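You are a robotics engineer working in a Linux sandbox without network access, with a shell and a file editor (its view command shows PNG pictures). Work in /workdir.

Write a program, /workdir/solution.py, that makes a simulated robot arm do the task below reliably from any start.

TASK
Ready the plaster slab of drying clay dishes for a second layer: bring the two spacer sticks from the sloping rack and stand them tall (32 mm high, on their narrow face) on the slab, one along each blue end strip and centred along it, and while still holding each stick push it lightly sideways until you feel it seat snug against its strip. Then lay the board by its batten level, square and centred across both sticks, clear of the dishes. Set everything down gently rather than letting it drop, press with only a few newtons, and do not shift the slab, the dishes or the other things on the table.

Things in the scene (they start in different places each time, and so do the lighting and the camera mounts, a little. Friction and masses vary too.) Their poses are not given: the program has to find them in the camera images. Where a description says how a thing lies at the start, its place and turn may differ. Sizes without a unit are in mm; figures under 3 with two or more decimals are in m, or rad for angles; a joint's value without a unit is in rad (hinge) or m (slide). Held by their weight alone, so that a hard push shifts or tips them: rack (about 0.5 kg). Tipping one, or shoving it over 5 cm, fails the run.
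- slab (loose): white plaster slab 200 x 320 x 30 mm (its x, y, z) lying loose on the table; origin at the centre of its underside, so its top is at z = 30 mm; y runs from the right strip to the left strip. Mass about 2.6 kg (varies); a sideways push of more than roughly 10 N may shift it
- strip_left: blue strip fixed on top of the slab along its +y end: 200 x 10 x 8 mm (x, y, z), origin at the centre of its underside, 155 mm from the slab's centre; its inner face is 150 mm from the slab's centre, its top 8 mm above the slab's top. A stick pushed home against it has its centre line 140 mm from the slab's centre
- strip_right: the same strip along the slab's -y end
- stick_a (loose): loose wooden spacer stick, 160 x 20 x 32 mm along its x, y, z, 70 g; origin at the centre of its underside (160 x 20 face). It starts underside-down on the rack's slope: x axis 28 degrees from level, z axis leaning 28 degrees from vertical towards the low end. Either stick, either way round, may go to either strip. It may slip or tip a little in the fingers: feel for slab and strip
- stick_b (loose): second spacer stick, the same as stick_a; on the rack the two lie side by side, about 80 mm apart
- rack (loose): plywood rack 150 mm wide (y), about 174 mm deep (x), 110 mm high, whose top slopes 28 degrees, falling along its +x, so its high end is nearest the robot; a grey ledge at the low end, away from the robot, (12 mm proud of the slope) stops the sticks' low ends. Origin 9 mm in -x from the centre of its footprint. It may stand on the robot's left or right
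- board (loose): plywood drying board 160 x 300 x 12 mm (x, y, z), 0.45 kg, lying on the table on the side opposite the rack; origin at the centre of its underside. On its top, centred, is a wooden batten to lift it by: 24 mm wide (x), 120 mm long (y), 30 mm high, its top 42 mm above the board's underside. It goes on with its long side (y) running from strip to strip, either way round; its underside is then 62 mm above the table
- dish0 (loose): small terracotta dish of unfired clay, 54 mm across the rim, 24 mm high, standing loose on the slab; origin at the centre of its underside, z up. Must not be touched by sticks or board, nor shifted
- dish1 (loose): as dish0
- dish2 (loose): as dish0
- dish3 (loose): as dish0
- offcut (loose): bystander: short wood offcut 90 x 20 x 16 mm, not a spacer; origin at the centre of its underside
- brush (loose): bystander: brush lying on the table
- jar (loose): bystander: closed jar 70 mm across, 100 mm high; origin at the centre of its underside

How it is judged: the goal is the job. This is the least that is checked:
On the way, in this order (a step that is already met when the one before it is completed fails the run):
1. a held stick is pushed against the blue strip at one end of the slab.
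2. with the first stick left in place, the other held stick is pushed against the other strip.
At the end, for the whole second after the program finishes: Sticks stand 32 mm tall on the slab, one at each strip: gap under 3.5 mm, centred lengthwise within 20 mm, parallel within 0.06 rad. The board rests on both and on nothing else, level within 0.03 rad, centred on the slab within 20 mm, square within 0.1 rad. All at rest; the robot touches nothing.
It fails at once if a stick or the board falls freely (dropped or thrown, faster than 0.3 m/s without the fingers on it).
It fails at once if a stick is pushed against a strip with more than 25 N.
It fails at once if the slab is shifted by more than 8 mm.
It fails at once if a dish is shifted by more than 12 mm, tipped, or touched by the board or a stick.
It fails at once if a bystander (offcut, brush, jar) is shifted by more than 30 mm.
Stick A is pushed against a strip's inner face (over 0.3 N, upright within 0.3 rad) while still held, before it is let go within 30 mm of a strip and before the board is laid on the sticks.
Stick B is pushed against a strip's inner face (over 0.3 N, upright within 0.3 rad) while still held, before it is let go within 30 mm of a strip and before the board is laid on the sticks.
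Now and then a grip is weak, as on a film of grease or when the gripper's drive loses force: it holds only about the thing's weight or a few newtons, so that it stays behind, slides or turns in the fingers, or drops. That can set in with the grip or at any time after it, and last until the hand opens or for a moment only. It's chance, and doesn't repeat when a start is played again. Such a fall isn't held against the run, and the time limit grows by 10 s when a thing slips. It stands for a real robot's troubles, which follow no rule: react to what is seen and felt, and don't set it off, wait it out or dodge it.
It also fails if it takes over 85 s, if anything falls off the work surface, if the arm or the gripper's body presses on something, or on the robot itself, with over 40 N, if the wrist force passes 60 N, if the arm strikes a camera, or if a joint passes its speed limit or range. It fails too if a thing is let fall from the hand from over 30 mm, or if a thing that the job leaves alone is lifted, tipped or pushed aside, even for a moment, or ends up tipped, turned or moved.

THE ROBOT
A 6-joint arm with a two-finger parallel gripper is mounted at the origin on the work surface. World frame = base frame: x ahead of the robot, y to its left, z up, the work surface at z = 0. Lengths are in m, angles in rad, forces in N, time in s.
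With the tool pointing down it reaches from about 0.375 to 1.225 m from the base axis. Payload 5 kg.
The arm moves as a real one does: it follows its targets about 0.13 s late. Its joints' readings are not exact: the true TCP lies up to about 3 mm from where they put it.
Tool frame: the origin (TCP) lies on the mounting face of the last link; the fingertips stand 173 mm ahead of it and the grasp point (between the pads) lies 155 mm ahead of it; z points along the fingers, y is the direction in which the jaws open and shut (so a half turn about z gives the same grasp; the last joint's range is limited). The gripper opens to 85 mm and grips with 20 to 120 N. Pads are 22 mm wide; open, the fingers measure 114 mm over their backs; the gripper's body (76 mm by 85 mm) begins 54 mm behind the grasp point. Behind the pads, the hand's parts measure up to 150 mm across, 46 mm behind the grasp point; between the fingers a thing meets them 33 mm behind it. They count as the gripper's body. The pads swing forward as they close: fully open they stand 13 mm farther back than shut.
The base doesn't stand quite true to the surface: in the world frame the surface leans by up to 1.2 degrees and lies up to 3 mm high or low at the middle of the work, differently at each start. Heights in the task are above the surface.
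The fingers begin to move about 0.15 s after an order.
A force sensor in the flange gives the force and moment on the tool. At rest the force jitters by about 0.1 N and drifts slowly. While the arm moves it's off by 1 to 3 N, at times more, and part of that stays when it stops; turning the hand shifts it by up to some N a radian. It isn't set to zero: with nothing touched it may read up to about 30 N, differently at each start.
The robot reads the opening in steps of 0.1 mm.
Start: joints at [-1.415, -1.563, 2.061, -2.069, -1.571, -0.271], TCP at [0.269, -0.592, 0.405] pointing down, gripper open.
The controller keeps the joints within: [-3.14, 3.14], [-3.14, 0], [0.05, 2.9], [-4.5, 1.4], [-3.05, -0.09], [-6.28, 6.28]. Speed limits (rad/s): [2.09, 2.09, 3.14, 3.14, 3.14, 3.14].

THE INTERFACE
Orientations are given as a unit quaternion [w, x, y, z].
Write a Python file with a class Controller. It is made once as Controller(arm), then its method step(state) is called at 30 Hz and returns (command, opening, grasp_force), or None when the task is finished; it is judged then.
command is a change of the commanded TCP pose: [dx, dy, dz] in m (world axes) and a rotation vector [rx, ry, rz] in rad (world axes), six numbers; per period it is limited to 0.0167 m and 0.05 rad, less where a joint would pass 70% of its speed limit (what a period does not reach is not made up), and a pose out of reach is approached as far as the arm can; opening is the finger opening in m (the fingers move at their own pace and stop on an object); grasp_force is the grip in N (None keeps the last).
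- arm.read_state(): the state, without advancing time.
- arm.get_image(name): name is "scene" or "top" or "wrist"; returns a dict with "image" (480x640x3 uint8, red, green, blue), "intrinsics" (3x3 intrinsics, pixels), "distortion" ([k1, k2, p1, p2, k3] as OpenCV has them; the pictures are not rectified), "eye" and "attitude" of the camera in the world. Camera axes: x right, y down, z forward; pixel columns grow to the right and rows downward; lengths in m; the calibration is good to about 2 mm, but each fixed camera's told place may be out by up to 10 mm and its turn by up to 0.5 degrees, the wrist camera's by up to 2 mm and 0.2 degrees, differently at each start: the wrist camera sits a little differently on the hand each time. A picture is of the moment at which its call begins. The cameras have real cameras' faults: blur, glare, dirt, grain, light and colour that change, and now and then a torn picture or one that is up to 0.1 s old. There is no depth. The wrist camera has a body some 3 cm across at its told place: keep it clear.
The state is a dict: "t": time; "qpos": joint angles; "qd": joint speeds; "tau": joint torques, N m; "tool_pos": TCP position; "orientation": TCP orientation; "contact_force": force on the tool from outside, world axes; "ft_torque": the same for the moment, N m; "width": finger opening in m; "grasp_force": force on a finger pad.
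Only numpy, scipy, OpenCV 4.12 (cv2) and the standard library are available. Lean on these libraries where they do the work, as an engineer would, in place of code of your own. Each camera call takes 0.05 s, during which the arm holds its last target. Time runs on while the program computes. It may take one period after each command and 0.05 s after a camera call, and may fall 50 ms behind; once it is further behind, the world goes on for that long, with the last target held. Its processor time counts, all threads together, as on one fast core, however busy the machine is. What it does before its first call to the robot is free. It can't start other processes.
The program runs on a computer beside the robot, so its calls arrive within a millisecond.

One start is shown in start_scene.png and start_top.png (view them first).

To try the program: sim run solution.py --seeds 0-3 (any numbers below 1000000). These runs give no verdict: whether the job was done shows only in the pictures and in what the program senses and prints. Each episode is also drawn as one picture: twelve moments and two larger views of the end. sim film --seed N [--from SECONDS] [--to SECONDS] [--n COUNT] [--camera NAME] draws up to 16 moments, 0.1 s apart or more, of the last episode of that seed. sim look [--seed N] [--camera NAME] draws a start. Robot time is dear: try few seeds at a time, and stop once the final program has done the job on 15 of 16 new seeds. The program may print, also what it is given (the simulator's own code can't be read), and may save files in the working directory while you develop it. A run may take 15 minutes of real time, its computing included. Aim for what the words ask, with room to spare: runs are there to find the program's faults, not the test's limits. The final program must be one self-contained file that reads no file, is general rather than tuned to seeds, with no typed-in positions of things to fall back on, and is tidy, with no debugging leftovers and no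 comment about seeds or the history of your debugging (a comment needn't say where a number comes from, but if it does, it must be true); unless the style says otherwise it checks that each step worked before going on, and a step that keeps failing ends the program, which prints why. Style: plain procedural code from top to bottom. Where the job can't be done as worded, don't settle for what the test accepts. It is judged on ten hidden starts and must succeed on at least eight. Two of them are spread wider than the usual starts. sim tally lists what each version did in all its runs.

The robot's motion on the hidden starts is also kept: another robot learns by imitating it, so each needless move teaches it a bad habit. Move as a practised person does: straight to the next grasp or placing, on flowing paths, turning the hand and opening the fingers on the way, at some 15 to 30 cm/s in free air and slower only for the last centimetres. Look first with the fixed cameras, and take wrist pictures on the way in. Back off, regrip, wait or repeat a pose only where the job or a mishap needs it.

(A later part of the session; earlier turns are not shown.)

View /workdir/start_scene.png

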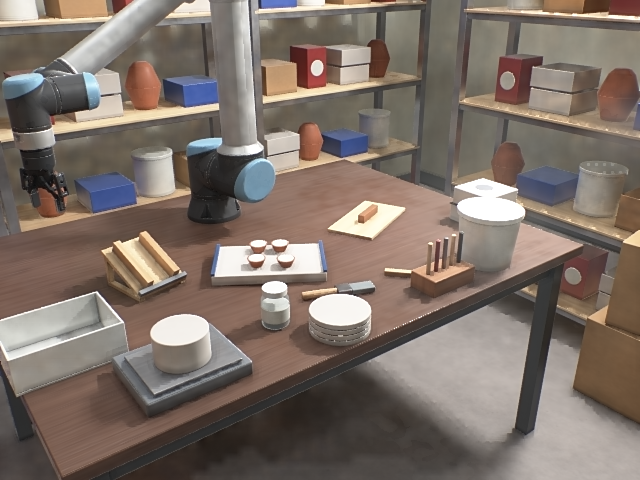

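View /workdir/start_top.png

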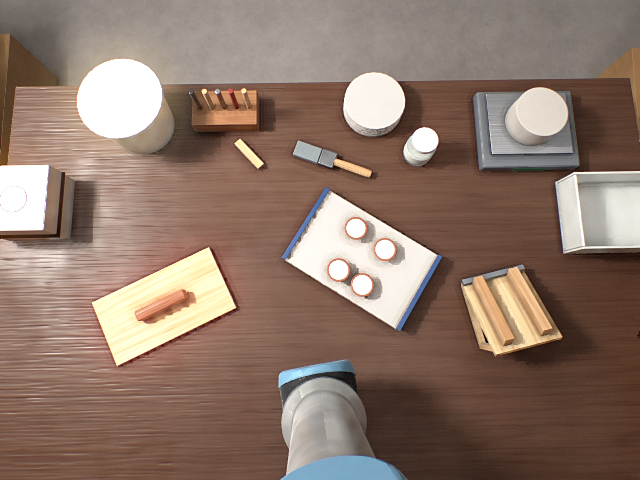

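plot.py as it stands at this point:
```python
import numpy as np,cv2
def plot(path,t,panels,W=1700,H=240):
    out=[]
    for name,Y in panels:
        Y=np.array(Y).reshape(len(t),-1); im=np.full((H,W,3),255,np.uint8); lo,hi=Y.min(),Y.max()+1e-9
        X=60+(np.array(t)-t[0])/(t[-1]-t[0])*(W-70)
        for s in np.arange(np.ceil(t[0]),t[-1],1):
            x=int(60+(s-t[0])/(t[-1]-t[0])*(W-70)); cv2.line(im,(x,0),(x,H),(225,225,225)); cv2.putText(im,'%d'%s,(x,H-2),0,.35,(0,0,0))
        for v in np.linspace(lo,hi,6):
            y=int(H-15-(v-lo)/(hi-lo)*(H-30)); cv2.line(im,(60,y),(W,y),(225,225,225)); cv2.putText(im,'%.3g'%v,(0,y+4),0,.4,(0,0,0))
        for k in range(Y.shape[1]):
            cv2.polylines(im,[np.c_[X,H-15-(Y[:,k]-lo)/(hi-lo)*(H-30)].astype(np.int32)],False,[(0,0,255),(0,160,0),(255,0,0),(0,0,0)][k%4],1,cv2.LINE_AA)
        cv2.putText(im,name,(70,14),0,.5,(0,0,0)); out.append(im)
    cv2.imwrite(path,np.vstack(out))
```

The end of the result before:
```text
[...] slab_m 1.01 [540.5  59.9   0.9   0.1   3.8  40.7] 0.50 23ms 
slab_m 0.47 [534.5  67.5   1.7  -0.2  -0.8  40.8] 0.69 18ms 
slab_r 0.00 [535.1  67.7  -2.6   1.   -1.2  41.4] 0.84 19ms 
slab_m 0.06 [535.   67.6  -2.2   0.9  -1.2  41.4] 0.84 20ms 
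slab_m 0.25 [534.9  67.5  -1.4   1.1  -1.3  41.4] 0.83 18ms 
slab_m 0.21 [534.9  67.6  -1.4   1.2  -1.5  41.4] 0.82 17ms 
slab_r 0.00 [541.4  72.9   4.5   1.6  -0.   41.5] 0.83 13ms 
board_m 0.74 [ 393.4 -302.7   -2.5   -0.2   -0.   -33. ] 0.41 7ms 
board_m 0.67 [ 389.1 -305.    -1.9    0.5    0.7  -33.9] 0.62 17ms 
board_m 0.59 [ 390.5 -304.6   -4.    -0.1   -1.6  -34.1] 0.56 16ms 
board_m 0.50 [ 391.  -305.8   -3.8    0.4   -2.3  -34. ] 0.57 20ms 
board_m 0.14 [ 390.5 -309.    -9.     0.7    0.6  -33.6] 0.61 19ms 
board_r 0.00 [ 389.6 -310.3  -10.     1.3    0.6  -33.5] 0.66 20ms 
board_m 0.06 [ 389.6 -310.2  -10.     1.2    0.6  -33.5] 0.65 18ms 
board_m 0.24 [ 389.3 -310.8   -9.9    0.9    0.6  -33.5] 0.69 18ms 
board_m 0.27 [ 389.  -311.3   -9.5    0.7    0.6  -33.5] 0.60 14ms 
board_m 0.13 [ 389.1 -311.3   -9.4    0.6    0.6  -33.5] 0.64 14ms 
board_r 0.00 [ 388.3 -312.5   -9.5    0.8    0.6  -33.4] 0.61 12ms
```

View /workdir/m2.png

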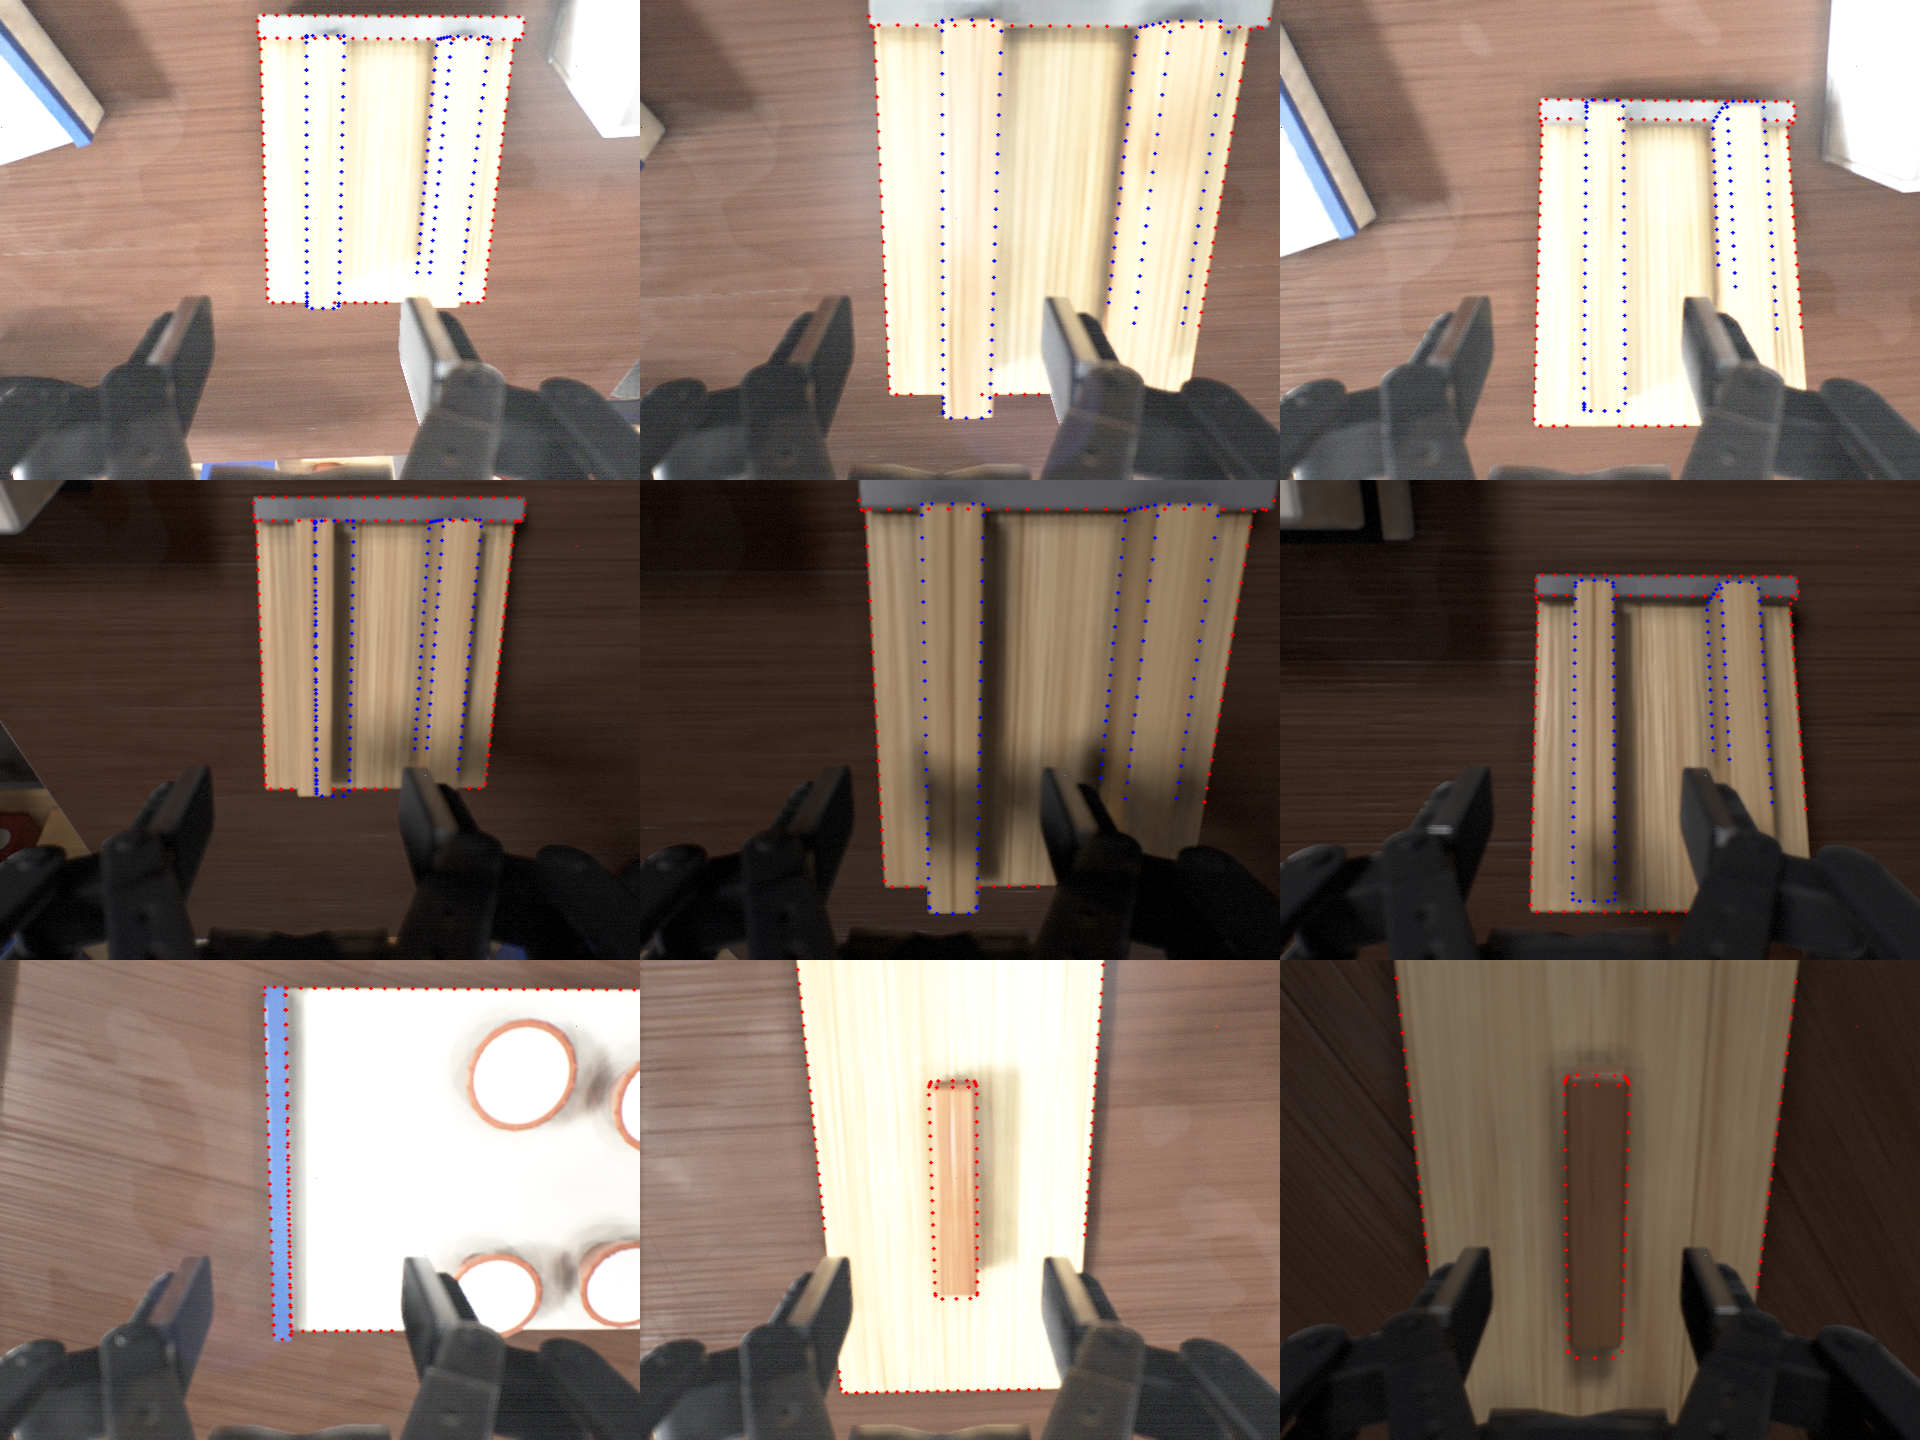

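```bash
cd /workdir; cat > solution.py <<'E'
"""Stand two spacer sticks against the slab's strips and lay the board across them.

Poses are 4x4 matrices.  "hand" is the tool frame moved to the grasp point.  Sticks and
board have their origin at the centre of their underside and x along their length.
Functions that move the arm are generators, which yield one command per period.
"""
import itertools
from types import SimpleNamespace

import cv2
import numpy as np
from numpy.linalg import inv, norm
from scipy.ndimage import gaussian_filter1d, maximum_filter1d
from scipy.spatial.transform import Rotation

cv2.setNumThreads(1)


class Failure(Exception):
    """A step that cannot be completed; it ends the program."""


# ---------------------------------------------------------------- geometry

def frame(pos=(0, 0, 0), turn=(0, 0, 0)):
    pose = np.eye(4)
    pose[:3, :3] = cv2.Rodrigues(np.array(turn, float))[0]
    pose[:3, 3] = pos
    return pose


def quat_frame(pos, quat):
    return frame(pos, Rotation.from_quat(quat, scalar_first=True).as_rotvec())


def apply(pose, points):
    return points @ pose[:3, :3].T + pose[:3, 3]


def difference(a, b):
    """Shift and rotation vector, in world axes, that take pose a to pose b."""
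    return np.r_[b[:3, 3] - a[:3, 3], Rotation.from_matrix(b[:3, :3] @ a[:3, :3].T).as_rotvec()]


def moved(pose, change):
    result = frame(turn=change[3:]) @ pose
    result[:3, 3] = pose[:3, 3] + change[:3]
    return result


def raised(pose, height):
    return frame((0, 0, height)) @ pose


def box_model(*boxes, spacing=7, keep=lambda point: True):
    """Boxes (x0, x1, y0, y1, z0, z1 in mm) and sample points along their edges."""
    boxes = np.array(boxes, float).reshape(-1, 3, 2)
    points, along = [], []
    for box, axis in itertools.product(boxes, range(3)):
        low, high = box[axis]
        count = max(round((high - low) / spacing), 1)
        spans = list(box)
        spans[axis] = low + (high - low) * (np.arange(count) + 0.5) / count
        for point in filter(keep, itertools.product(*spans)):
            points.append(point)
            along.append(np.eye(3)[axis])
    return SimpleNamespace(boxes=boxes / 1000, points=np.array(points) / 1000, along=np.array(along))


DT = 1 / 30
TOOL_TO_HAND = frame((0, 0, 0.155))
DOWN = frame(turn=(np.pi, 0, 0))
HALF_TURN = frame(turn=(0, 0, np.pi))

SLAB = box_model((-100, 100, -160, 160, 0, 30), (-100, 100, 150, 160, 30, 38), (-100, 100, -160, -150, 30, 38))
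BOARD = box_model((-150, 150, -80, 80, 0, 12), (-60, 60, -12, 12, 12, 42))
STICK = box_model((-80, 80, -10, 10, 0, 32))
STICK_END = box_model((-80, 80, -10, 10, 0, 32), spacing=1.5, keep=lambda p: p[0] < -73 and p[2] > 31)
RACK = box_model((-92, 92, -75, 75, -10, 0), (80, 92, -75, 75, -10, 12))  # sloping plate and ledge
RACK_SLOPE = frame((0, 0, 0.0668), (0, np.radians(28), 0))                # the plate above the table
SLAB_TOP, SEAT_Y, STICK_HEIGHT = 0.030, 0.140, 0.032

STICK_GRASP = frame((0, 0, 0.032)) @ DOWN   # fingertips 6 mm above a strip
BOARD_GRASP = frame((0, 0, 0.036)) @ DOWN   # fingertips 6 mm above the board


# ---------------------------------------------------------------- pictures

def finger_boxes(width):
    """What hides things from the wrist camera, in the tool frame."""
    gap = 500 * width
    return np.array([(-13, 13, gap - 1, gap + 14, 130, 175), (-13, 13, -gap - 14, 1 - gap, 130, 175),
                     (-18, 18, gap - 4, 78, 90, 130), (-18, 18, -78, 4 - gap, 90, 130),
                     (-15, 15, -45, 45, 0, 96)]).reshape(-1, 3, 2) / 1000


def take_picture(robot, camera):
    state = robot.arm.read_state()
    shot = robot.arm.get_image(camera)
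    image = shot["image"]
    if np.any(shot["distortion"]):
        image = cv2.undistort(image, shot["intrinsics"], shot["distortion"])
    tool = quat_frame(state["tool_pos"], state["orientation"])
    return SimpleNamespace(image=image.astype(np.float32), K=shot["intrinsics"],
                           pose=quat_frame(shot["eye"], shot["attitude"]),
                           hand=tool @ TOOL_TO_HAND, blockers=[(finger_boxes(state["width"]), tool)])


def project(view, points):
    rays = (points - view.pose[:3, 3]) @ view.pose[:3, :3] @ view.K.T
    return rays[:, :2] / np.maximum(rays[:, 2:], 1e-3)


# ---------------------------------------------------------------- searching for outlines

CELL = 0.004
MARGIN = 44   # cells; more than the half diagonal of any outline


def outline_side(start, end, count, channel):
    """Points along a line, each with the direction (left) in which the channel should rise."""
    start, end = np.array(start) / 1000, np.array(end) / 1000
    dx, dy = (end - start)[:2] / norm((end - start)[:2])
    return [(start + (end - start) * (k + 0.5) / count, np.array([-dy, dx]), channel) for k in range(count)]


def outline(half_x, half_y, z_back, z_front, count_x, count_y, channel):
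    corners = [(-half_x, -half_y, z_back), (half_x, -half_y, z_front),
               (half_x, half_y, z_front), (-half_x, half_y, z_back)]
    return [point for k in range(4)
            for point in outline_side(corners[k], corners[(k + 1) % 4], (count_x, count_y)[k % 2], channel)]


CHANNELS = {"light": (0, 1, 0), "dark": (0, -1, 0), "yellow": (0.5, 0.5, -1)}
SLAB_OUTLINE = outline(100, 150, 30, 30, 7, 10, "light") + outline(100, 150, 30, 30, 7, 0, "yellow")
BOARD_OUTLINE = outline(150, 80, 12, 12, 10, 7, "light") + outline(60, 14, 30, 30, 4, 1, "dark")
RACK_OUTLINE = outline(76, 75, 110, 29, 8, 8, "light") + outline_side((76, -75, 29), (76, 75, 29), 5, "yellow")


def plan_gradients(view, channel, corner, shape):
    """Contrast-normalised gradients of the picture, laid out on a level grid through corner."""
    grid = np.column_stack([(0, CELL, 0), (CELL, 0, 0), corner - view.pose[:3, 3]])
    plan = cv2.warpPerspective(channel, view.K @ view.pose[:3, :3].T @ grid, (int(shape[1]), int(shape[0])),
                               flags=cv2.INTER_LINEAR | cv2.WARP_INVERSE_MAP, borderMode=cv2.BORDER_REPLICATE)
    gx, gy = cv2.Sobel(plan, -1, 0, 1) / 8, cv2.Sobel(plan, -1, 1, 0) / 8
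    size = cv2.magnitude(gx, gy)
    scale = size + cv2.blur(size, (15, 15)) + 1
    return [cv2.GaussianBlur(g / scale, (0, 0), 0.9) for g in (gx, gy)]


def outline_scores(view, points, xs, ys, yaws):
    """How well the outline matches the picture, for every yaw, x and y."""
    smooth = cv2.GaussianBlur(view.image, (0, 0), 1.0)
    channels = {name: cv2.transform(smooth, np.array([CHANNELS[name]], float)) for name in {p[2] for p in points}}
    corner = np.array([xs[0], ys[0]]) - MARGIN * CELL
    shape = np.array([len(xs), len(ys)]) + 2 * MARGIN
    gradients = {(z, name): plan_gradients(view, channels[name], np.r_[corner, z], shape)
                 for z, name in {(p[0][2], p[2]) for p in points}}
    scores = np.zeros((len(yaws), len(xs), len(ys)), np.float32)
    for score, yaw in zip(scores, yaws):
        turn = frame(turn=(0, 0, yaw))[:2, :2]
        for point, rise, name in points:
            i, j = np.rint(turn @ point[:2] / CELL).astype(int) + MARGIN
            for gradient, weight in zip(gradients[point[2], name], turn @ rise):
                cv2.scaleAdd(gradient[i:i + len(xs), j:j + len(ys)], weight / len(points), score, score)
    return scores


def search_table(views, points, yaws, allowed):
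    """Best place for an outline in the two fixed views, which may disagree by 25 mm."""
    xs, ys = np.arange(0.2, 0.95, CELL), np.arange(-0.75, 0.75, CELL)
    top, scene = [outline_scores(view, points, xs, ys, yaws) for view in views]
    scores = top + np.array([cv2.dilate(s, np.ones((13, 13), np.uint8)) for s in scene])
    scores *= allowed(xs[:, None], ys[None, :])
    k, i, j = np.unravel_index(scores.argmax(), scores.shape)
    return frame((xs[i], ys[j], 0), (0, 0, yaws[k])), scores[k, i, j]


def survey(robot):
    """Rough poses of slab, board and rack from the fixed cameras."""
    any_yaw, facing_away = np.radians(np.arange(-90, 90, 3)), np.radians(np.arange(-72, 73, 4))
    for _ in range(3):
        views = [take_picture(robot, name) for name in ("top", "scene")]
        slab, slab_score = search_table(views, SLAB_OUTLINE, any_yaw, lambda x, y: abs(y) < 0.35)

        def off_slab(x, y):
            return np.hypot(x - slab[0, 3], y - slab[1, 3]) > 0.17

        board, board_score = search_table(views, BOARD_OUTLINE, any_yaw, off_slab)
        board_side = board[1, 3] - slab[1, 3]
        rack, rack_score = search_table(views, RACK_OUTLINE, facing_away,
                                        lambda x, y: off_slab(x, y) & ((y - slab[1, 3]) * board_side < 0))
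        if min(slab_score, board_score, rack_score) > 0.45:
            return slab, board, rack @ frame((0.005, 0, 0)) @ RACK_SLOPE
    raise Failure("the fixed cameras do not show the slab, the board and the rack")


# ---------------------------------------------------------------- fitting models to edges

def visible_edges(view, model, pose, blockers):
    points = apply(pose, model.points)
    pixels = project(view, points)
    keep = ((pixels > 4) & (pixels < np.array(view.image.shape[1::-1]) - 5)).all(1)
    for boxes, where in [(model.boxes, pose), *view.blockers, *blockers]:
        back = inv(where)
        local = apply(back, points)
        ray = apply(back, view.pose[:3, 3]) - local + 1e-12
        a = (boxes[:, None, :, 0] + 2e-4 - local) / ray
        b = (boxes[:, None, :, 1] - 2e-4 - local) / ray
        keep &= ~(np.minimum(a, b).max(2).clip(0) < np.maximum(a, b).min(2).clip(max=1)).any(0)
    return model.points[keep], model.along[keep]


def edge_lines(view, points, along, pose):
    """Pixel, image direction (per mm), image normal, and motion along that normal per pose change."""
    pixels = project(view, apply(pose, points))
    tangent = project(view, apply(pose, points + 1e-3 * along)) - pixels
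    normal = tangent[:, ::-1] * (1, -1) / (norm(tangent, axis=1, keepdims=True) + 1e-9)
    jacobian = np.column_stack([((project(view, apply(pose @ frame(d[:3], d[3:]), points)) - pixels) * normal).sum(1)
                                for d in 1e-5 * np.eye(6)]) / 1e-5
    return pixels, tangent, normal, jacobian


def edge_peaks(view, pixels, tangent, normal, reach):
    """Offsets and strengths (0 to 1) of the picture's edges within reach of each model point."""
    across = np.arange(-reach - 1, reach + 2)
    grid = pixels[:, None] + normal[:, None] * across[:, None]
    grid = grid + np.linspace(-2.5, 2.5, 5)[:, None, None, None] * tangent[:, None]
    colours = cv2.remap(view.image, grid.reshape(-1, len(across), 2).astype(np.float32), None,
                        cv2.INTER_LINEAR, borderMode=cv2.BORDER_REPLICATE)
    colours = colours.reshape(5, len(pixels), -1, 3).mean(0)
    slope = norm(gaussian_filter1d(colours, 1.0, axis=1, order=1, mode="nearest"), axis=2)
    left, middle, right = slope[:, :-2], slope[:, 1:-1], slope[:, 2:]
    offsets = across[1:-1] + np.clip(0.5 * (left - right) / np.minimum(left - 2 * middle + right, -1e-6), -0.5, 0.5)
    weak = max(0.35 * np.percentile(slope.max(1), 70), 2.0)
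    return offsets, np.where((middle >= left) & (middle > right), middle ** 2 / (middle ** 2 + weak ** 2), 0)


def likely_changes(view, points, along, pose, sigma):
    """The two best distinct pose changes on a grid that spans the uncertainty."""
    pixels, tangent, normal, jacobian = edge_lines(view, points, along, pose)
    gain = np.percentile(abs(jacobian), 85, axis=0) + 1e-9
    span = 2.5 * sigma * gain
    step = 3.0
    while np.prod(2 * (span // step) + 1) > 3000:
        step *= 1.1
    axes = [np.arange(-n, n + 1) * step / g for n, g in zip(span // step, gain)]
    changes = np.stack(np.meshgrid(*axes), -1).reshape(-1, 6)
    shifts = np.rint(changes.astype(np.float32) @ jacobian.T.astype(np.float32)).astype(np.int32)
    reach = min(abs(shifts).max() + 3, 80)
    strength = edge_peaks(view, pixels, tangent, normal, reach)[1]
    strength = gaussian_filter1d(maximum_filter1d(strength, int(step) | 1, axis=1), step / 2, axis=1)
    scores = strength.take((shifts + reach).clip(0, 2 * reach) + (2 * reach + 1) * np.arange(len(points))).mean(1)
    scores -= 0.004 * ((changes / sigma) ** 2).sum(1)
    best = scores.argmax()
    scores[(abs(changes - changes[best]) * gain).max(1) < 1.5 * step] = -1
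    return changes[best], changes[scores.argmax()]


def fit(view, model, guess, sigma, blockers=()):
    """Pose at which the model's edges lie on the picture's, and the share of them that do.

    sigma is the uncertainty of the guess: shifts and turns in the model's own axes.
    """
    sigma = np.array(sigma)
    points, along = visible_edges(view, model, guess, blockers)
    if len(points) < 15:
        return guess, 0.0
    results = []
    for change in (np.zeros(6), *likely_changes(view, points, along, guess, sigma)):
        for blur in (3.5, 1.3):
            pose = guess @ frame(change[:3], change[3:])
            points, along = visible_edges(view, model, pose, blockers)
            if len(points) < 15:
                break
            pixels, tangent, normal, jacobian = edge_lines(view, points, along, pose)
            offsets, strength = edge_peaks(view, pixels, tangent, normal, int(3 * blur) + 2)
            step, rows = np.zeros(6), np.arange(len(points))
            for _ in range(6):
                match = strength * np.exp(-0.5 * ((offsets - (jacobian @ step)[:, None]) / blur) ** 2)
                nearest = match.argmax(1)
                weighted = jacobian.T * match[rows, nearest] / (1.2 * blur) ** 2
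                step = np.linalg.solve(weighted @ jacobian + np.diag(sigma ** -2),
                                       weighted @ offsets[rows, nearest] - change / sigma ** 2)
            change = change + step
        else:
            results.append((guess @ frame(change[:3], change[3:]),
                            match.max(1).mean() - 0.004 * ((change / sigma) ** 2).sum()))
    return max(results, key=lambda result: result[1], default=(guess, 0.0))


# ---------------------------------------------------------------- moving
# The commanded pose is a sum of overlapping smooth strokes, so corners are rounded and
# a correction from the camera blends into the motion that is under way.

FAST, APPROACH = 0.27, 0.15   # m/s
TURN_RATE = 0.9               # rad/s


def make_robot(arm, state):
    hand = quat_frame(state["tool_pos"], state["orientation"]) @ TOOL_TO_HAND
    return SimpleNamespace(arm=arm, state=state, history=[], clock=0.0, strokes=[], origin=hand, goal=hand,
                           sent=hand, opening=state["width"], grip=40.0)


def hand_pose(robot):
    return quat_frame(robot.state["tool_pos"], robot.state["orientation"]) @ TOOL_TO_HAND


def progress(time, cruise, ramp):
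    """Share of a stroke done: constant speed between smooth ramps."""
    def run_up(t):
        u = min(max(t / ramp, 0), 1)
        return ramp * (u ** 3 - u ** 4 / 2) + max(t - ramp, 0)
    return (run_up(time) - run_up(time - cruise)) / cruise


def stroke(robot, goal, speed, ramp=0.45, turn_after=0.0):
    """Begin a stroke from the present goal to a new one; returns the time at which it brakes."""
    change = difference(robot.goal, goal)
    cruise = max(norm(change[:3]) / speed, norm(change[3:]) / TURN_RATE / (1 - turn_after), 0.1)
    wait = turn_after * cruise
    robot.strokes += [(robot.clock, cruise, ramp, change * (1, 1, 1, 0, 0, 0)),
                      (robot.clock + wait, cruise - wait, ramp, change * (0, 0, 0, 1, 1, 1))]
    robot.goal = goal
    return robot.clock + cruise


def at_rest_by(robot):
    return max([start + cruise + ramp for start, cruise, ramp, _ in robot.strokes], default=robot.clock)


def hold_at(robot, pose):
    robot.strokes, robot.origin, robot.goal = [], pose, pose


def tick(robot):
    """Send one period's command and read the state that follows."""
    robot.clock += DT
    target = robot.origin
    for start, cruise, ramp, change in robot.strokes:
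        target = moved(target, change * progress(robot.clock - start, cruise, ramp))
    while robot.strokes and sum(robot.strokes[0][:3]) <= robot.clock:
        robot.origin = moved(robot.origin, robot.strokes.pop(0)[3])
    tool = robot.sent @ inv(TOOL_TO_HAND)
    command = difference(tool, target @ inv(TOOL_TO_HAND))
    command /= max(1, norm(command[:3]) / 0.0165, norm(command[3:]) / 0.049)
    robot.sent = moved(tool, command) @ TOOL_TO_HAND
    robot.state = yield command, robot.opening, robot.grip
    robot.history.append(np.r_[robot.state["contact_force"], robot.state["ft_torque"]])


def run_until(robot, time):
    while robot.clock < time - DT / 2:
        yield from tick(robot)


def approach(robot, goal, look, height, hover, turn_after=0.0):
    """Travel to a point behind the goal, then come in along the fingers to hover short of it.

    look() takes a wrist picture and returns the goal as it is seen there, or None.
    """
    def correct(seen):
        stroke(robot, seen @ inv(goal) @ robot.goal, FAST, ramp=0.3)
        return seen

    brake = stroke(robot, goal @ frame((0, 0, -height)), FAST, turn_after=turn_after)
    yield from run_until(robot, brake)
    stroke(robot, goal @ frame((0, 0, -hover - 0.025)), APPROACH)
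    yield from run_until(robot, brake + 0.4)
    sightings = []
    for _ in range(8):
        seen = look()
        if seen is not None:
            goal = correct(seen)
            agreed = any(norm(difference(seen, other) * (1, 1, 1, 0.1, 0.1, 0.1)) < 0.003 for other in sightings)
            sightings.append(seen)
            if agreed:
                stroke(robot, goal @ frame((0, 0, -hover)), APPROACH / 2)
                yield from run_until(robot, at_rest_by(robot))
                return goal
        yield from run_until(robot, robot.clock + 0.2)
    return None


# ---------------------------------------------------------------- feeling

def end_forces(robot, held, reach, zero):
    """Upward and sideways (+y) force at the two ends of the held thing."""
    wrench = np.mean(robot.history[-2:], axis=0) - zero
    pose = hand_pose(robot) @ held
    force = wrench[:3] @ pose[:3, :3]
    moment = (wrench[3:] - np.cross(pose[:3, 3] - robot.state["tool_pos"], wrench[:3])) @ pose[:3, :3]
    ends = np.array([1, -1]) / (2 * reach)
    return force[2] / 2 - moment[1] * ends, force[1] / 2 + moment[2] * ends


def nudge(robot, held, reach, down, side):
    """Move the two ends of the held thing down and sideways by the given distances."""
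    step = frame((0, side.mean(), -down.mean()), np.array([0, down[0] - down[1], side[0] - side[1]]) / (2 * reach))
    hold_at(robot, robot.goal @ held @ step @ inv(held))


def feel(robot, held, reach, load, side):
    yield from run_until(robot, robot.clock + 0.2)
    zero = np.mean(robot.history[-4:], axis=0)
    still = np.zeros(2)
    for _ in range(150):
        up, across = end_forces(robot, held, reach, zero)
        if up.sum() > 5:
            break
        nudge(robot, held, reach, still + 0.003 * DT, still)
        yield from tick(robot)
    yield from run_until(robot, robot.clock + 0.5)
    for _ in range(40):
        up, across = end_forces(robot, held, reach, zero)
        nudge(robot, held, reach, 0.001 * DT * np.clip(1 - up / load, -1, 1), still)
        yield from tick(robot)
    if side:
        for _ in range(150):
            up, across = end_forces(robot, held, reach, zero)
            if -side * across.sum() > 4.5:
                break
            nudge(robot, held, reach, still, still + side * 0.003 * DT)
            yield from tick(robot)
        yield from run_until(robot, robot.clock + 0.5)
    return hand_pose(robot) @ held


# ---------------------------------------------------------------- the job

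LOOSE = (0.01, 0.01, 0.006, 0.008, 0.008, 0.03)


def close_fingers(robot):
    robot.opening = 0.0
    for _ in range(45):
        before = robot.state["width"]
        yield from tick(robot)
        if robot.state["grasp_force"] > 0.5 * robot.grip and abs(robot.state["width"] - before) < 3e-4:
            return


def let_go(robot, width):
    robot.opening = width + 0.016
    for _ in range(30):
        yield from tick(robot)
        if robot.state["width"] > width + 0.006:
            return


def job(robot):
    slab, board, rack = survey(robot)
    near = np.sign(apply(inv(rack), slab[:3, 3])[1])
    far_strip = -np.sign(apply(inv(slab), rack[:3, 3])[1])
    slots = {1: 0.04, -1: -0.04}
    placed = []
    for slot, side in ((near, far_strip), (-near, -far_strip)):
        def look_at_rack():
            nonlocal rack
            view = take_picture(robot, "wrist")
            sticks = [(STICK.boxes, rack @ frame((0, y, 0))) for y in slots.values()]
            pose, quality = fit(view, RACK, rack, LOOSE, sticks)
            stick, q2 = fit(view, STICK_END, pose @ frame((0, slots[slot], 0)), (0.001, 0.004, 3e-4, 1e-3, 1e-3, 1e-3))
            print("rack", round(robot.state["t"], 2), pose[:3, 3].round(4), round(quality, 2), apply(inv(pose), stick[:3, 3]).round(4), round(q2, 2))
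            if quality < 0.4:
                return None
            rack = pose
            if q2 > 0.6:
                slots[slot] = apply(inv(pose), stick[:3, 3])[1]
            return rack @ frame((0, slots[slot], 0)) @ STICK_GRASP

        robot.opening = 0.052
        got = yield from approach(robot, rack @ frame((0, slots[slot], 0)) @ STICK_GRASP, look_at_rack, 0.12, 0)
        if got is None:
            raise Failure("rack")
        yield from close_fingers(robot)
        del slots[slot]
        held = inv(STICK_GRASP)
        take_picture(robot, "wrist")
        yield from run_until(robot, stroke(robot, raised(robot.goal, 0.07), FAST * 0.7) + 0.05)
        seat = frame((0, side * (SEAT_Y - 0.005), SLAB_TOP))

        def look_at_slab():
            nonlocal slab
            view = take_picture(robot, "wrist")
            stick, q2 = fit(view, STICK, view.hand @ held, (0.006, 0.001, 0.004, 0.005, 0.04, 0.006))
            pose, quality = fit(view, SLAB, slab, LOOSE, [(STICK.boxes, stick)])
            print("slab", round(robot.state["t"], 2), (pose @ seat)[:3, 3].round(4), difference(np.eye(4), pose)[3:].round(3), round(quality, 2),
                  difference(np.eye(4), inv(view.hand @ held) @ stick).round(4), round(q2, 2))
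            if quality < 0.4:
                return None
            slab = pose
            return slab @ seat @ inv(held)

        got = yield from approach(robot, slab @ seat @ inv(held), look_at_slab, 0.105, 0.007)
        if got is None:
            raise Failure("slab")
        pose = yield from feel(robot, held, 0.08, 1.0, side)
        print("felt", apply(inv(slab), pose[:3, 3]).round(4), difference(slab, pose)[3:].round(3))
        placed.append(pose)
        take_picture(robot, "wrist")
        yield from let_go(robot, 0.02)
        brake = stroke(robot, raised(robot.goal, 0.09), FAST * 0.7)
        yield from run_until(robot, brake + 0.05)
        take_picture(robot, "wrist")

    across = placed[0][:3, 3] - placed[1][:3, 3]
    rest = frame((placed[0][:3, 3] + placed[1][:3, 3]) / 2 + (0, 0, STICK_HEIGHT), (0, 0, np.arctan2(across[1], across[0])))
    rest = rest @ frame(turn=(0, -np.arcsin(across[2] / norm(across)), 0))
    options = [(b, r) for b in (board, board @ HALF_TURN) for r in (rest, rest @ HALF_TURN)]
    board, rest = min(options, key=lambda o: norm(difference(robot.goal, o[0] @ BOARD_GRASP)[3:]) + 1.5 * norm(difference(*o)[3:]))

    def look_at_board():
        nonlocal board
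        view = take_picture(robot, "wrist")
        pose, quality = fit(view, BOARD, board, LOOSE)
        print("board", round(robot.state["t"], 2), pose[:3, 3].round(4), round(quality, 2))
        if quality < 0.35:
            return None
        board = pose
        return board @ BOARD_GRASP

    robot.opening = 0.056
    got = yield from approach(robot, board @ BOARD_GRASP, look_at_board, 0.12, 0)
    if got is None:
        raise Failure("board")
    robot.grip = 60.0
    yield from close_fingers(robot)
    held = inv(BOARD_GRASP)
    take_picture(robot, "wrist")
    yield from run_until(robot, stroke(robot, raised(robot.goal, 0.12), FAST * 0.8))

    def look_in_hand():
        view = take_picture(robot, "wrist")
        pose, quality = fit(view, BOARD, view.hand @ held, (0.006, 0.001, 0.004, 0.005, 0.04, 0.006))
        print("held", difference(np.eye(4), inv(view.hand @ held) @ pose).round(4), round(quality, 2))
        return rest @ inv(held)

    yield from approach(robot, rest @ inv(held), look_in_hand, 0.06, 0.008, turn_after=0.2)
    pose = yield from feel(robot, held, SEAT_Y, 2.5, 0)
    print("felt", difference(rest, pose).round(4))
    yield from let_go(robot, 0.024)
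    stroke(robot, raised(robot.goal, 0.09), FAST * 0.7)
    yield from run_until(robot, at_rest_by(robot))
    take_picture(robot, "wrist")


class Controller:
    def __init__(self, arm):
        self.arm = arm
        self.script = None

    def step(self, state):
        try:
            if self.script is None:
                self.script = job(make_robot(self.arm, state))
                return next(self.script)
            return self.script.send(state)
        except StopIteration:
            return None
        except Failure as failure:
            print(f"Stopped at {state['t']:.1f} s: {failure}")
            return None
E
cat > rec.py <<'E'

# ---- recorder (appended to the program for development runs only)
import pickle as _pickle, time as _time
_Base = Controller
class _Arm:
    def __init__(s, arm, log): s.arm, s.log = arm, log
    def read_state(s): return s.arm.read_state()
    def get_image(s, n):
        st = s.arm.read_state(); im = s.arm.get_image(n); s.log['shots'].append((n, st, im)); return im
class Controller(_Base):
    def __init__(s, arm):
        s.log = dict(shots=[], steps=[], fits=_FITS); super().__init__(_Arm(arm, s.log))
        s.path = '/workdir/logs/run_%.3f.pkl' % _time.time(); s.n = 0
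    def step(s, st):
        if not s.log['steps']: print('log', s.path)
        try:
            c = super().step(st)
        except Exception:
            _pickle.dump(s.log, open(s.path, 'wb')); raise
        s.log['steps'].append((st, c))
        if c is None: _pickle.dump(s.log, open(s.path, 'wb'))
        elif len(s.log['steps']) % 60 == 0 and _PARTIAL: _pickle.dump(s.log, open(s.path, 'wb'))
        return c
_FITS = []; _PARTIAL = False; _fit = fit; _take = take_picture; _count = [0]
def take_picture(robot, camera):
    v = _take(robot, camera); v.index = _count[0]; _count[0] += 1; return v
def fit(view, model, guess, sigma, blockers=()):
    r = _fit(view, model, guess, sigma, blockers)
    _FITS.append((view.index, [k for k, v in globals().items() if v is model][0], guess, sigma, list(blockers), r)); return r
E
cat > dev.sh <<'E'
#!/bin/bash
cat solution.py $2 rec.py > dev.py; sim run dev.py --seeds $1
E
chmod +x dev.sh; ./dev.sh 0
```

```text
seed 0: stopped at 26.10 s: the force at the wrist passed 60 N (26.1 s, 0.38 s of it while the program computed)
  peaks (forces smoothed over 0.04 s; joint_speed as a share of its limit): {'wrist_N': 63.26, 'joint_speed': 0.23}
  printed:
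    log /workdir/logs/run_1799214797.553.pkl
    rack 2.18 [ 0.4636 -0.4542  0.0578] 0.67 [0.     0.0365 0.    ] 0.31
    rack 2.43 [ 0.452  -0.4537  0.0629] 0.72 [-0.0007  0.0371  0.0001] 0.78
    rack 2.68 [ 0.4522 -0.4541  0.0629] 0.76 [-0.0006  0.0376  0.0001] 0.8
    slab 6.58 [0.4936 0.0384 0.0291] [-0.   -0.    0.26] 0.78 [ 0.007  -0.0001  0.0014  0.0001 -0.0041 -0.    ] 0.68
    slab 6.83 [0.4931 0.0388 0.0291] [-0.    -0.     0.258] 0.85 [ 0.0066 -0.0001  0.0011  0.0002  0.0005 -0.0004] 0.62
    felt [0.0002 0.1417 0.0242] [-0.    -0.003 -0.   ]
    rack 20.45 [ 0.4539 -0.4548  0.0669] 0.67 [ 0.0001 -0.0376 -0.    ] 0.12
    rack 20.7 [ 0.4521 -0.4544  0.0631] 0.76 [ 0.0004 -0.0369 -0.    ] 0.81
    rack 20.95 [ 0.4521 -0.4545  0.063 ] 0.76 [ 0.0003 -0.0369 -0.    ] 0.82
    slab 24.15 [ 0.5605 -0.2196  0.029 ] [-0.    -0.     0.252] 0.63 [ 0.0027 -0.0002 -0.0001  0.0002  0.0036 -0.0001] 0.42
    slab 24.4 [ 0.5604 -0.2123  0.0289] [-0.    -0.001  0.259] 0.69 [ 0.0026 -0.0002  0.0004  0.0001  0.0017 -0.0003] 0.42
    slab 24.65 [ 0.5587 -0.2081  0.0289] [-0.    -0.001  0.255] 0.68 [ 0.0025 -0.0001  0.0005  0.0001  0.0016 -0.0003] 0.4
    slab 24.9 [ 0.5586 -0.2062  0.0262] [-0.    -0.     0.258] 0.83 [ 0.0024 -0.0002  0.001   0.0001  0.0012 -0.0006] 0.41
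    slab 25.15 [ 0.5586 -0.2067  0.0223] [0.    0.    0.257] 0.76 [-0.0006 -0.0001  0.0013  0.      0.0029 -0.0011] 0.39
    slab 25.4 [ 0.5588 -0.2069  0.0212] [0.    0.001 0.258] 0.76 [-0.0011 -0.0013  0.0014  0.001  -0.0024 -0.0004] 0.38
seed 0 drawn, picture: /workdir/pics/film_27_0.png
1 run
```

View /workdir/pics/film_27_0.png

```bash
cd /workdir; sim film --seed 0 --from 6 --to 26 --n 16 --camera wrist
```

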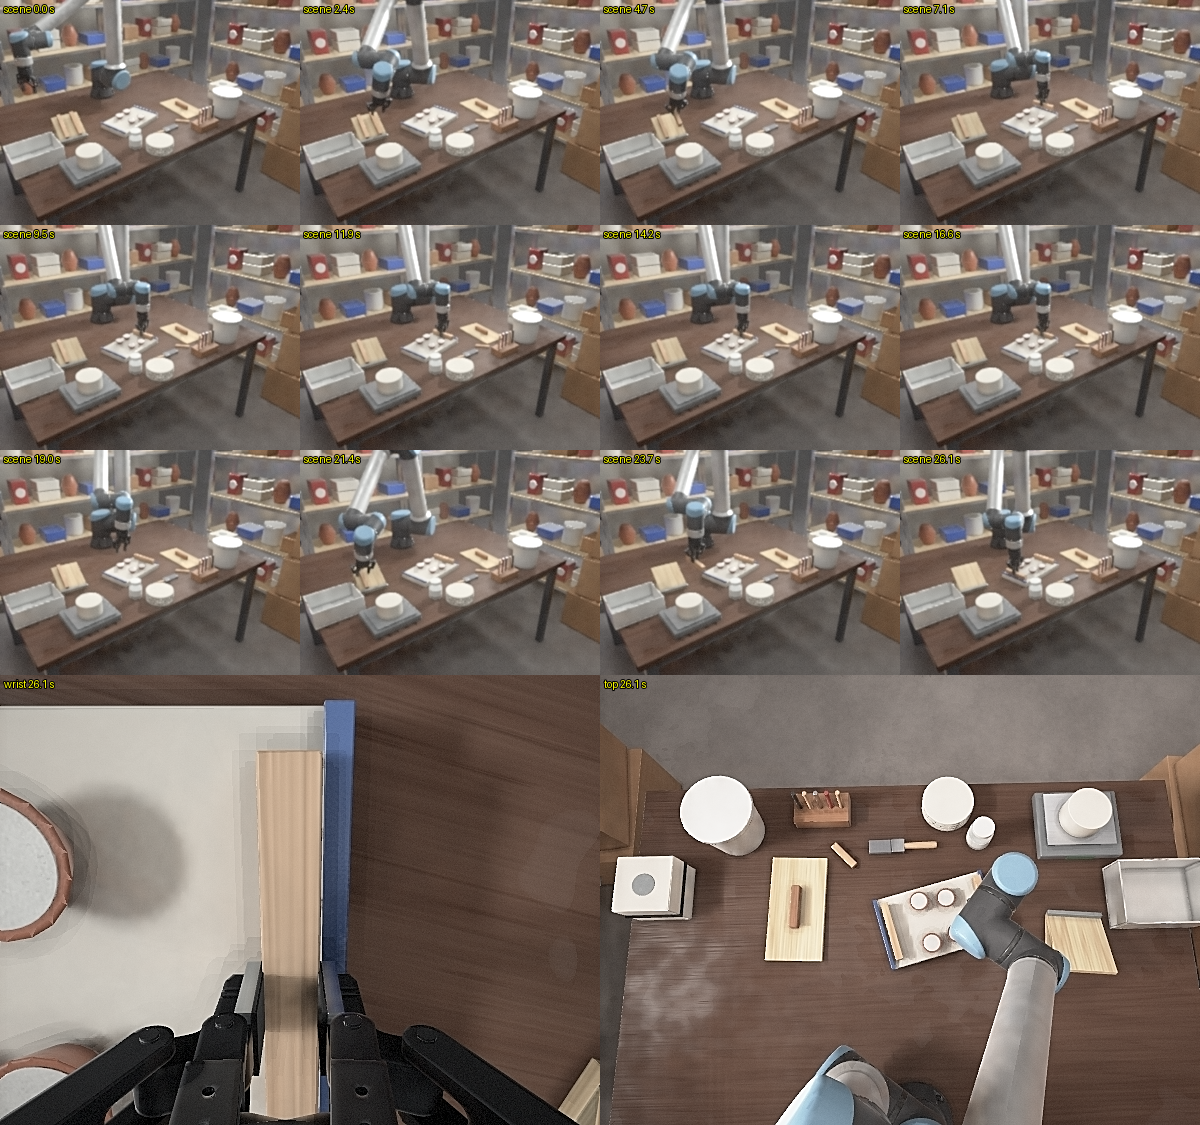

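```text
picture: /workdir/pics/part_0_0.png
```

```bash
cd /workdir; cat > rec.py <<'E'

# ---- recorder (appended to the program for development runs only)
import pickle as _pickle, time as _time
_Base = Controller
_path = '/workdir/logs/run_%.4f.pkl' % _time.time(); _file = []
def _put(*item):
    if not _file: _file.append(open(_path, 'wb')); print('log', _path)
    _pickle.dump(item, _file[0]); _file[0].flush()
class _Arm:
    def __init__(s, arm): s.arm = arm
    def read_state(s): return s.arm.read_state()
    def get_image(s, n):
        st = s.arm.read_state(); im = s.arm.get_image(n); _put('shot', n, st, im); return im
class Controller(_Base):
    def __init__(s, arm): super().__init__(_Arm(arm))
    def step(s, st):
        c = super().step(st); _put('step', st, c); return c
_fit = fit; _take = take_picture; _count = [0]
def take_picture(robot, camera):
    v = _take(robot, camera); v.index = _count[0]; _count[0] += 1; return v
def fit(view, model, guess, sigma, blockers=()):
    r = _fit(view, model, guess, sigma, blockers)
    _put('fit', view.index, [k for k, v in globals().items() if v is model][0], guess, sigma, list(blockers), r); return r
E
cat > an.py <<'E'
import pickle,glob,sys,numpy as np,cv2
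import solution as S
from plot import plot
np.set_printoptions(precision=4,suppress=True,linewidth=170)
def load(f=-1):
    if isinstance(f,int): f=sorted(glob.glob('logs/run_*'))[f]
    L={'shot':[],'step':[],'fit':[]}
    with open(f,'rb') as h:
        while True:
            try: it=pickle.load(h)
            except Exception: break
            L[it[0]].append(it[1:])
    return L
def view(L,i):
    n,st,im=L['shot'][i]
    class A:
        read_state=staticmethod(lambda:st); get_image=staticmethod(lambda n:im)
    return S.take_picture(S.SimpleNamespace(arm=A),n)
def draw(v,im,model,T,bl=(),col=(0,0,255)):
    p,_=S.visible_edges(v,model,T,bl)
    for u in S.project(v,S.apply(T,p)): cv2.circle(im,tuple(np.rint(u*16).astype(int)),20,col,-1,cv2.LINE_AA,4)
def tile(ims,path,cols=3,f=1):
    ims=list(ims)+[np.zeros_like(ims[0])]*(-len(ims)%cols)
    cv2.imwrite(path,cv2.resize(np.vstack([np.hstack(ims[k:k+cols]) for k in range(0,len(ims),cols)]),None,fx=f,fy=f,interpolation=cv2.INTER_AREA))
def pics(L,idx):
    ims=[]
    for i in idx:
        v=view(L,i); im=v.image[:,:,::-1].astype(np.uint8).copy(); y=15
        cv2.putText(im,f"{i} t={L['shot'][i][1]['t']:.2f}",(5,470),0,.6,(0,255,0),2)
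        for k,(j,m,g,s,bl,r) in enumerate([f for f in L['fit'] if f[0]==i]):
            draw(v,im,getattr(S,m),r[0],bl,[(0,0,255),(255,0,255),(0,200,0)][k%3]); cv2.putText(im,f'{m} {r[1]:.2f}',(5,y),0,.5,(0,255,0),1); y+=16
        ims.append(im)
    return ims
def forces(L,t0,t1,path='m1.png'):
    st=[s for s,c in L['step'] if t0<=s['t']<=t1]; t=[s['t'] for s in st]; g=lambda k:np.array([s[k] for s in st])
    p=np.array([(S.quat_frame(s['tool_pos'],s['orientation'])@S.TOOL_TO_HAND)[:3,3] for s in st])
    plot(path,t,[('pos mm',1e3*(p-p[len(p)//2])),('F',g('contact_force')-g('contact_force')[3]),('M',g('ft_torque')-g('ft_torque')[3]),('width mm, grip',np.c_[g('width')*1e3,g('grasp_force')]),('v',np.linalg.norm(np.gradient(p,t,axis=0),axis=1))])
E
python3 - <<'E'
s=open('solution.py').read()
s=s.replace("""                yield from run_until(robot, at_rest_by(robot))
                return goal
""","""                yield from run_until(robot, at_rest_by(robot))
                return goal
""").replace("0.105, 0.007)","0.105, 0.014)").replace("for _ in range(150):\n        up, across = end_forces(robot, held, reach, zero)\n        if up.sum() > 5","for _ in range(250):\n        up, across = end_forces(robot, held, reach, zero)\n        if up.sum() > 5")
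open('solution.py','w').write(s)
E
./dev.sh 0
```

```text
seed 0: ran (55.98 s, 0.68 s of it while the program computed)
  peaks (forces smoothed over 0.04 s; joint_speed as a share of its limit): {'wrist_N': 13.41, 'joint_speed': 0.23}
  printed:
    log /workdir/logs/run_1799214886.3378.pkl
    rack 2.48 [ 0.4643 -0.4542  0.0585] 0.65 [-0.0004  0.0343  0.    ] 0.26
    rack 2.73 [ 0.4627 -0.4544  0.0567] 0.67 [0.0002 0.0365 0.    ] 0.36
    slab 6.62 [0.4934 0.0392 0.029 ] [-0.    -0.     0.259] 0.74 [ 0.0066 -0.0002  0.002   0.0002  0.0017 -0.    ] 0.59
    slab 6.88 [0.4907 0.0473 0.0311] [ 0.    -0.     0.257] 0.66 [-0.012  -0.0001  0.0011  0.0019  0.0001  0.0001] 0.61
    slab 7.12 [0.491  0.0459 0.0387] [-0.001 -0.001  0.258] 0.56 [-0.0003 -0.0002  0.0011  0.0002 -0.0024 -0.0015] 0.52
    slab 7.38 [0.4907 0.0458 0.0402] [-0.001 -0.002  0.26 ] 0.68 [-0.0118 -0.0001  0.001   0.0012 -0.0062 -0.    ] 0.55
    felt [0.0002 0.1407 0.0239] [-0.001 -0.001 -0.   ]
    rack 23.12 [ 0.4549 -0.4545  0.0678] 0.65 [ 0.     -0.0362 -0.    ] 0.16
    rack 23.38 [ 0.4527 -0.4541  0.0637] 0.74 [ 0.0009 -0.0376 -0.0001] 0.81
    rack 23.62 [ 0.4523 -0.4543  0.0632] 0.65 [ 0.0007 -0.0373 -0.    ] 0.8
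    slab 26.86 [ 0.5588 -0.2123  0.0403] [-0.001 -0.002  0.256] 0.57 [ 0.0004 -0.0004 -0.0003  0.0003  0.0028  0.0001] 0.46
    slab 27.11 [ 0.5595 -0.2133  0.0396] [-0.001 -0.001  0.259] 0.73 [ 0.0001 -0.0003 -0.0006  0.0003  0.0004 -0.0005] 0.46
    felt [ 1.000e-04 -1.409e-01  2.310e-02] [ 0.002 -0.004  0.   ]
    board 42.96 [0.5671 0.3221 0.0094] 0.44
    board 43.21 [0.5666 0.3232 0.0065] 0.54
    board 43.46 [0.5667 0.3232 0.0064] 0.52
    held [ 0.0002  0.0008 -0.0006  0.002  -0.0069  0.0001] 0.52
    held [ 0.0002  0.0008 -0.0007  0.0025 -0.0072  0.0005] 0.52
    felt [-0.0001  0.     -0.0003  0.0063  0.0019  0.    ]
seed 0 drawn, picture: /workdir/pics/film_28_0.png
1 run
```

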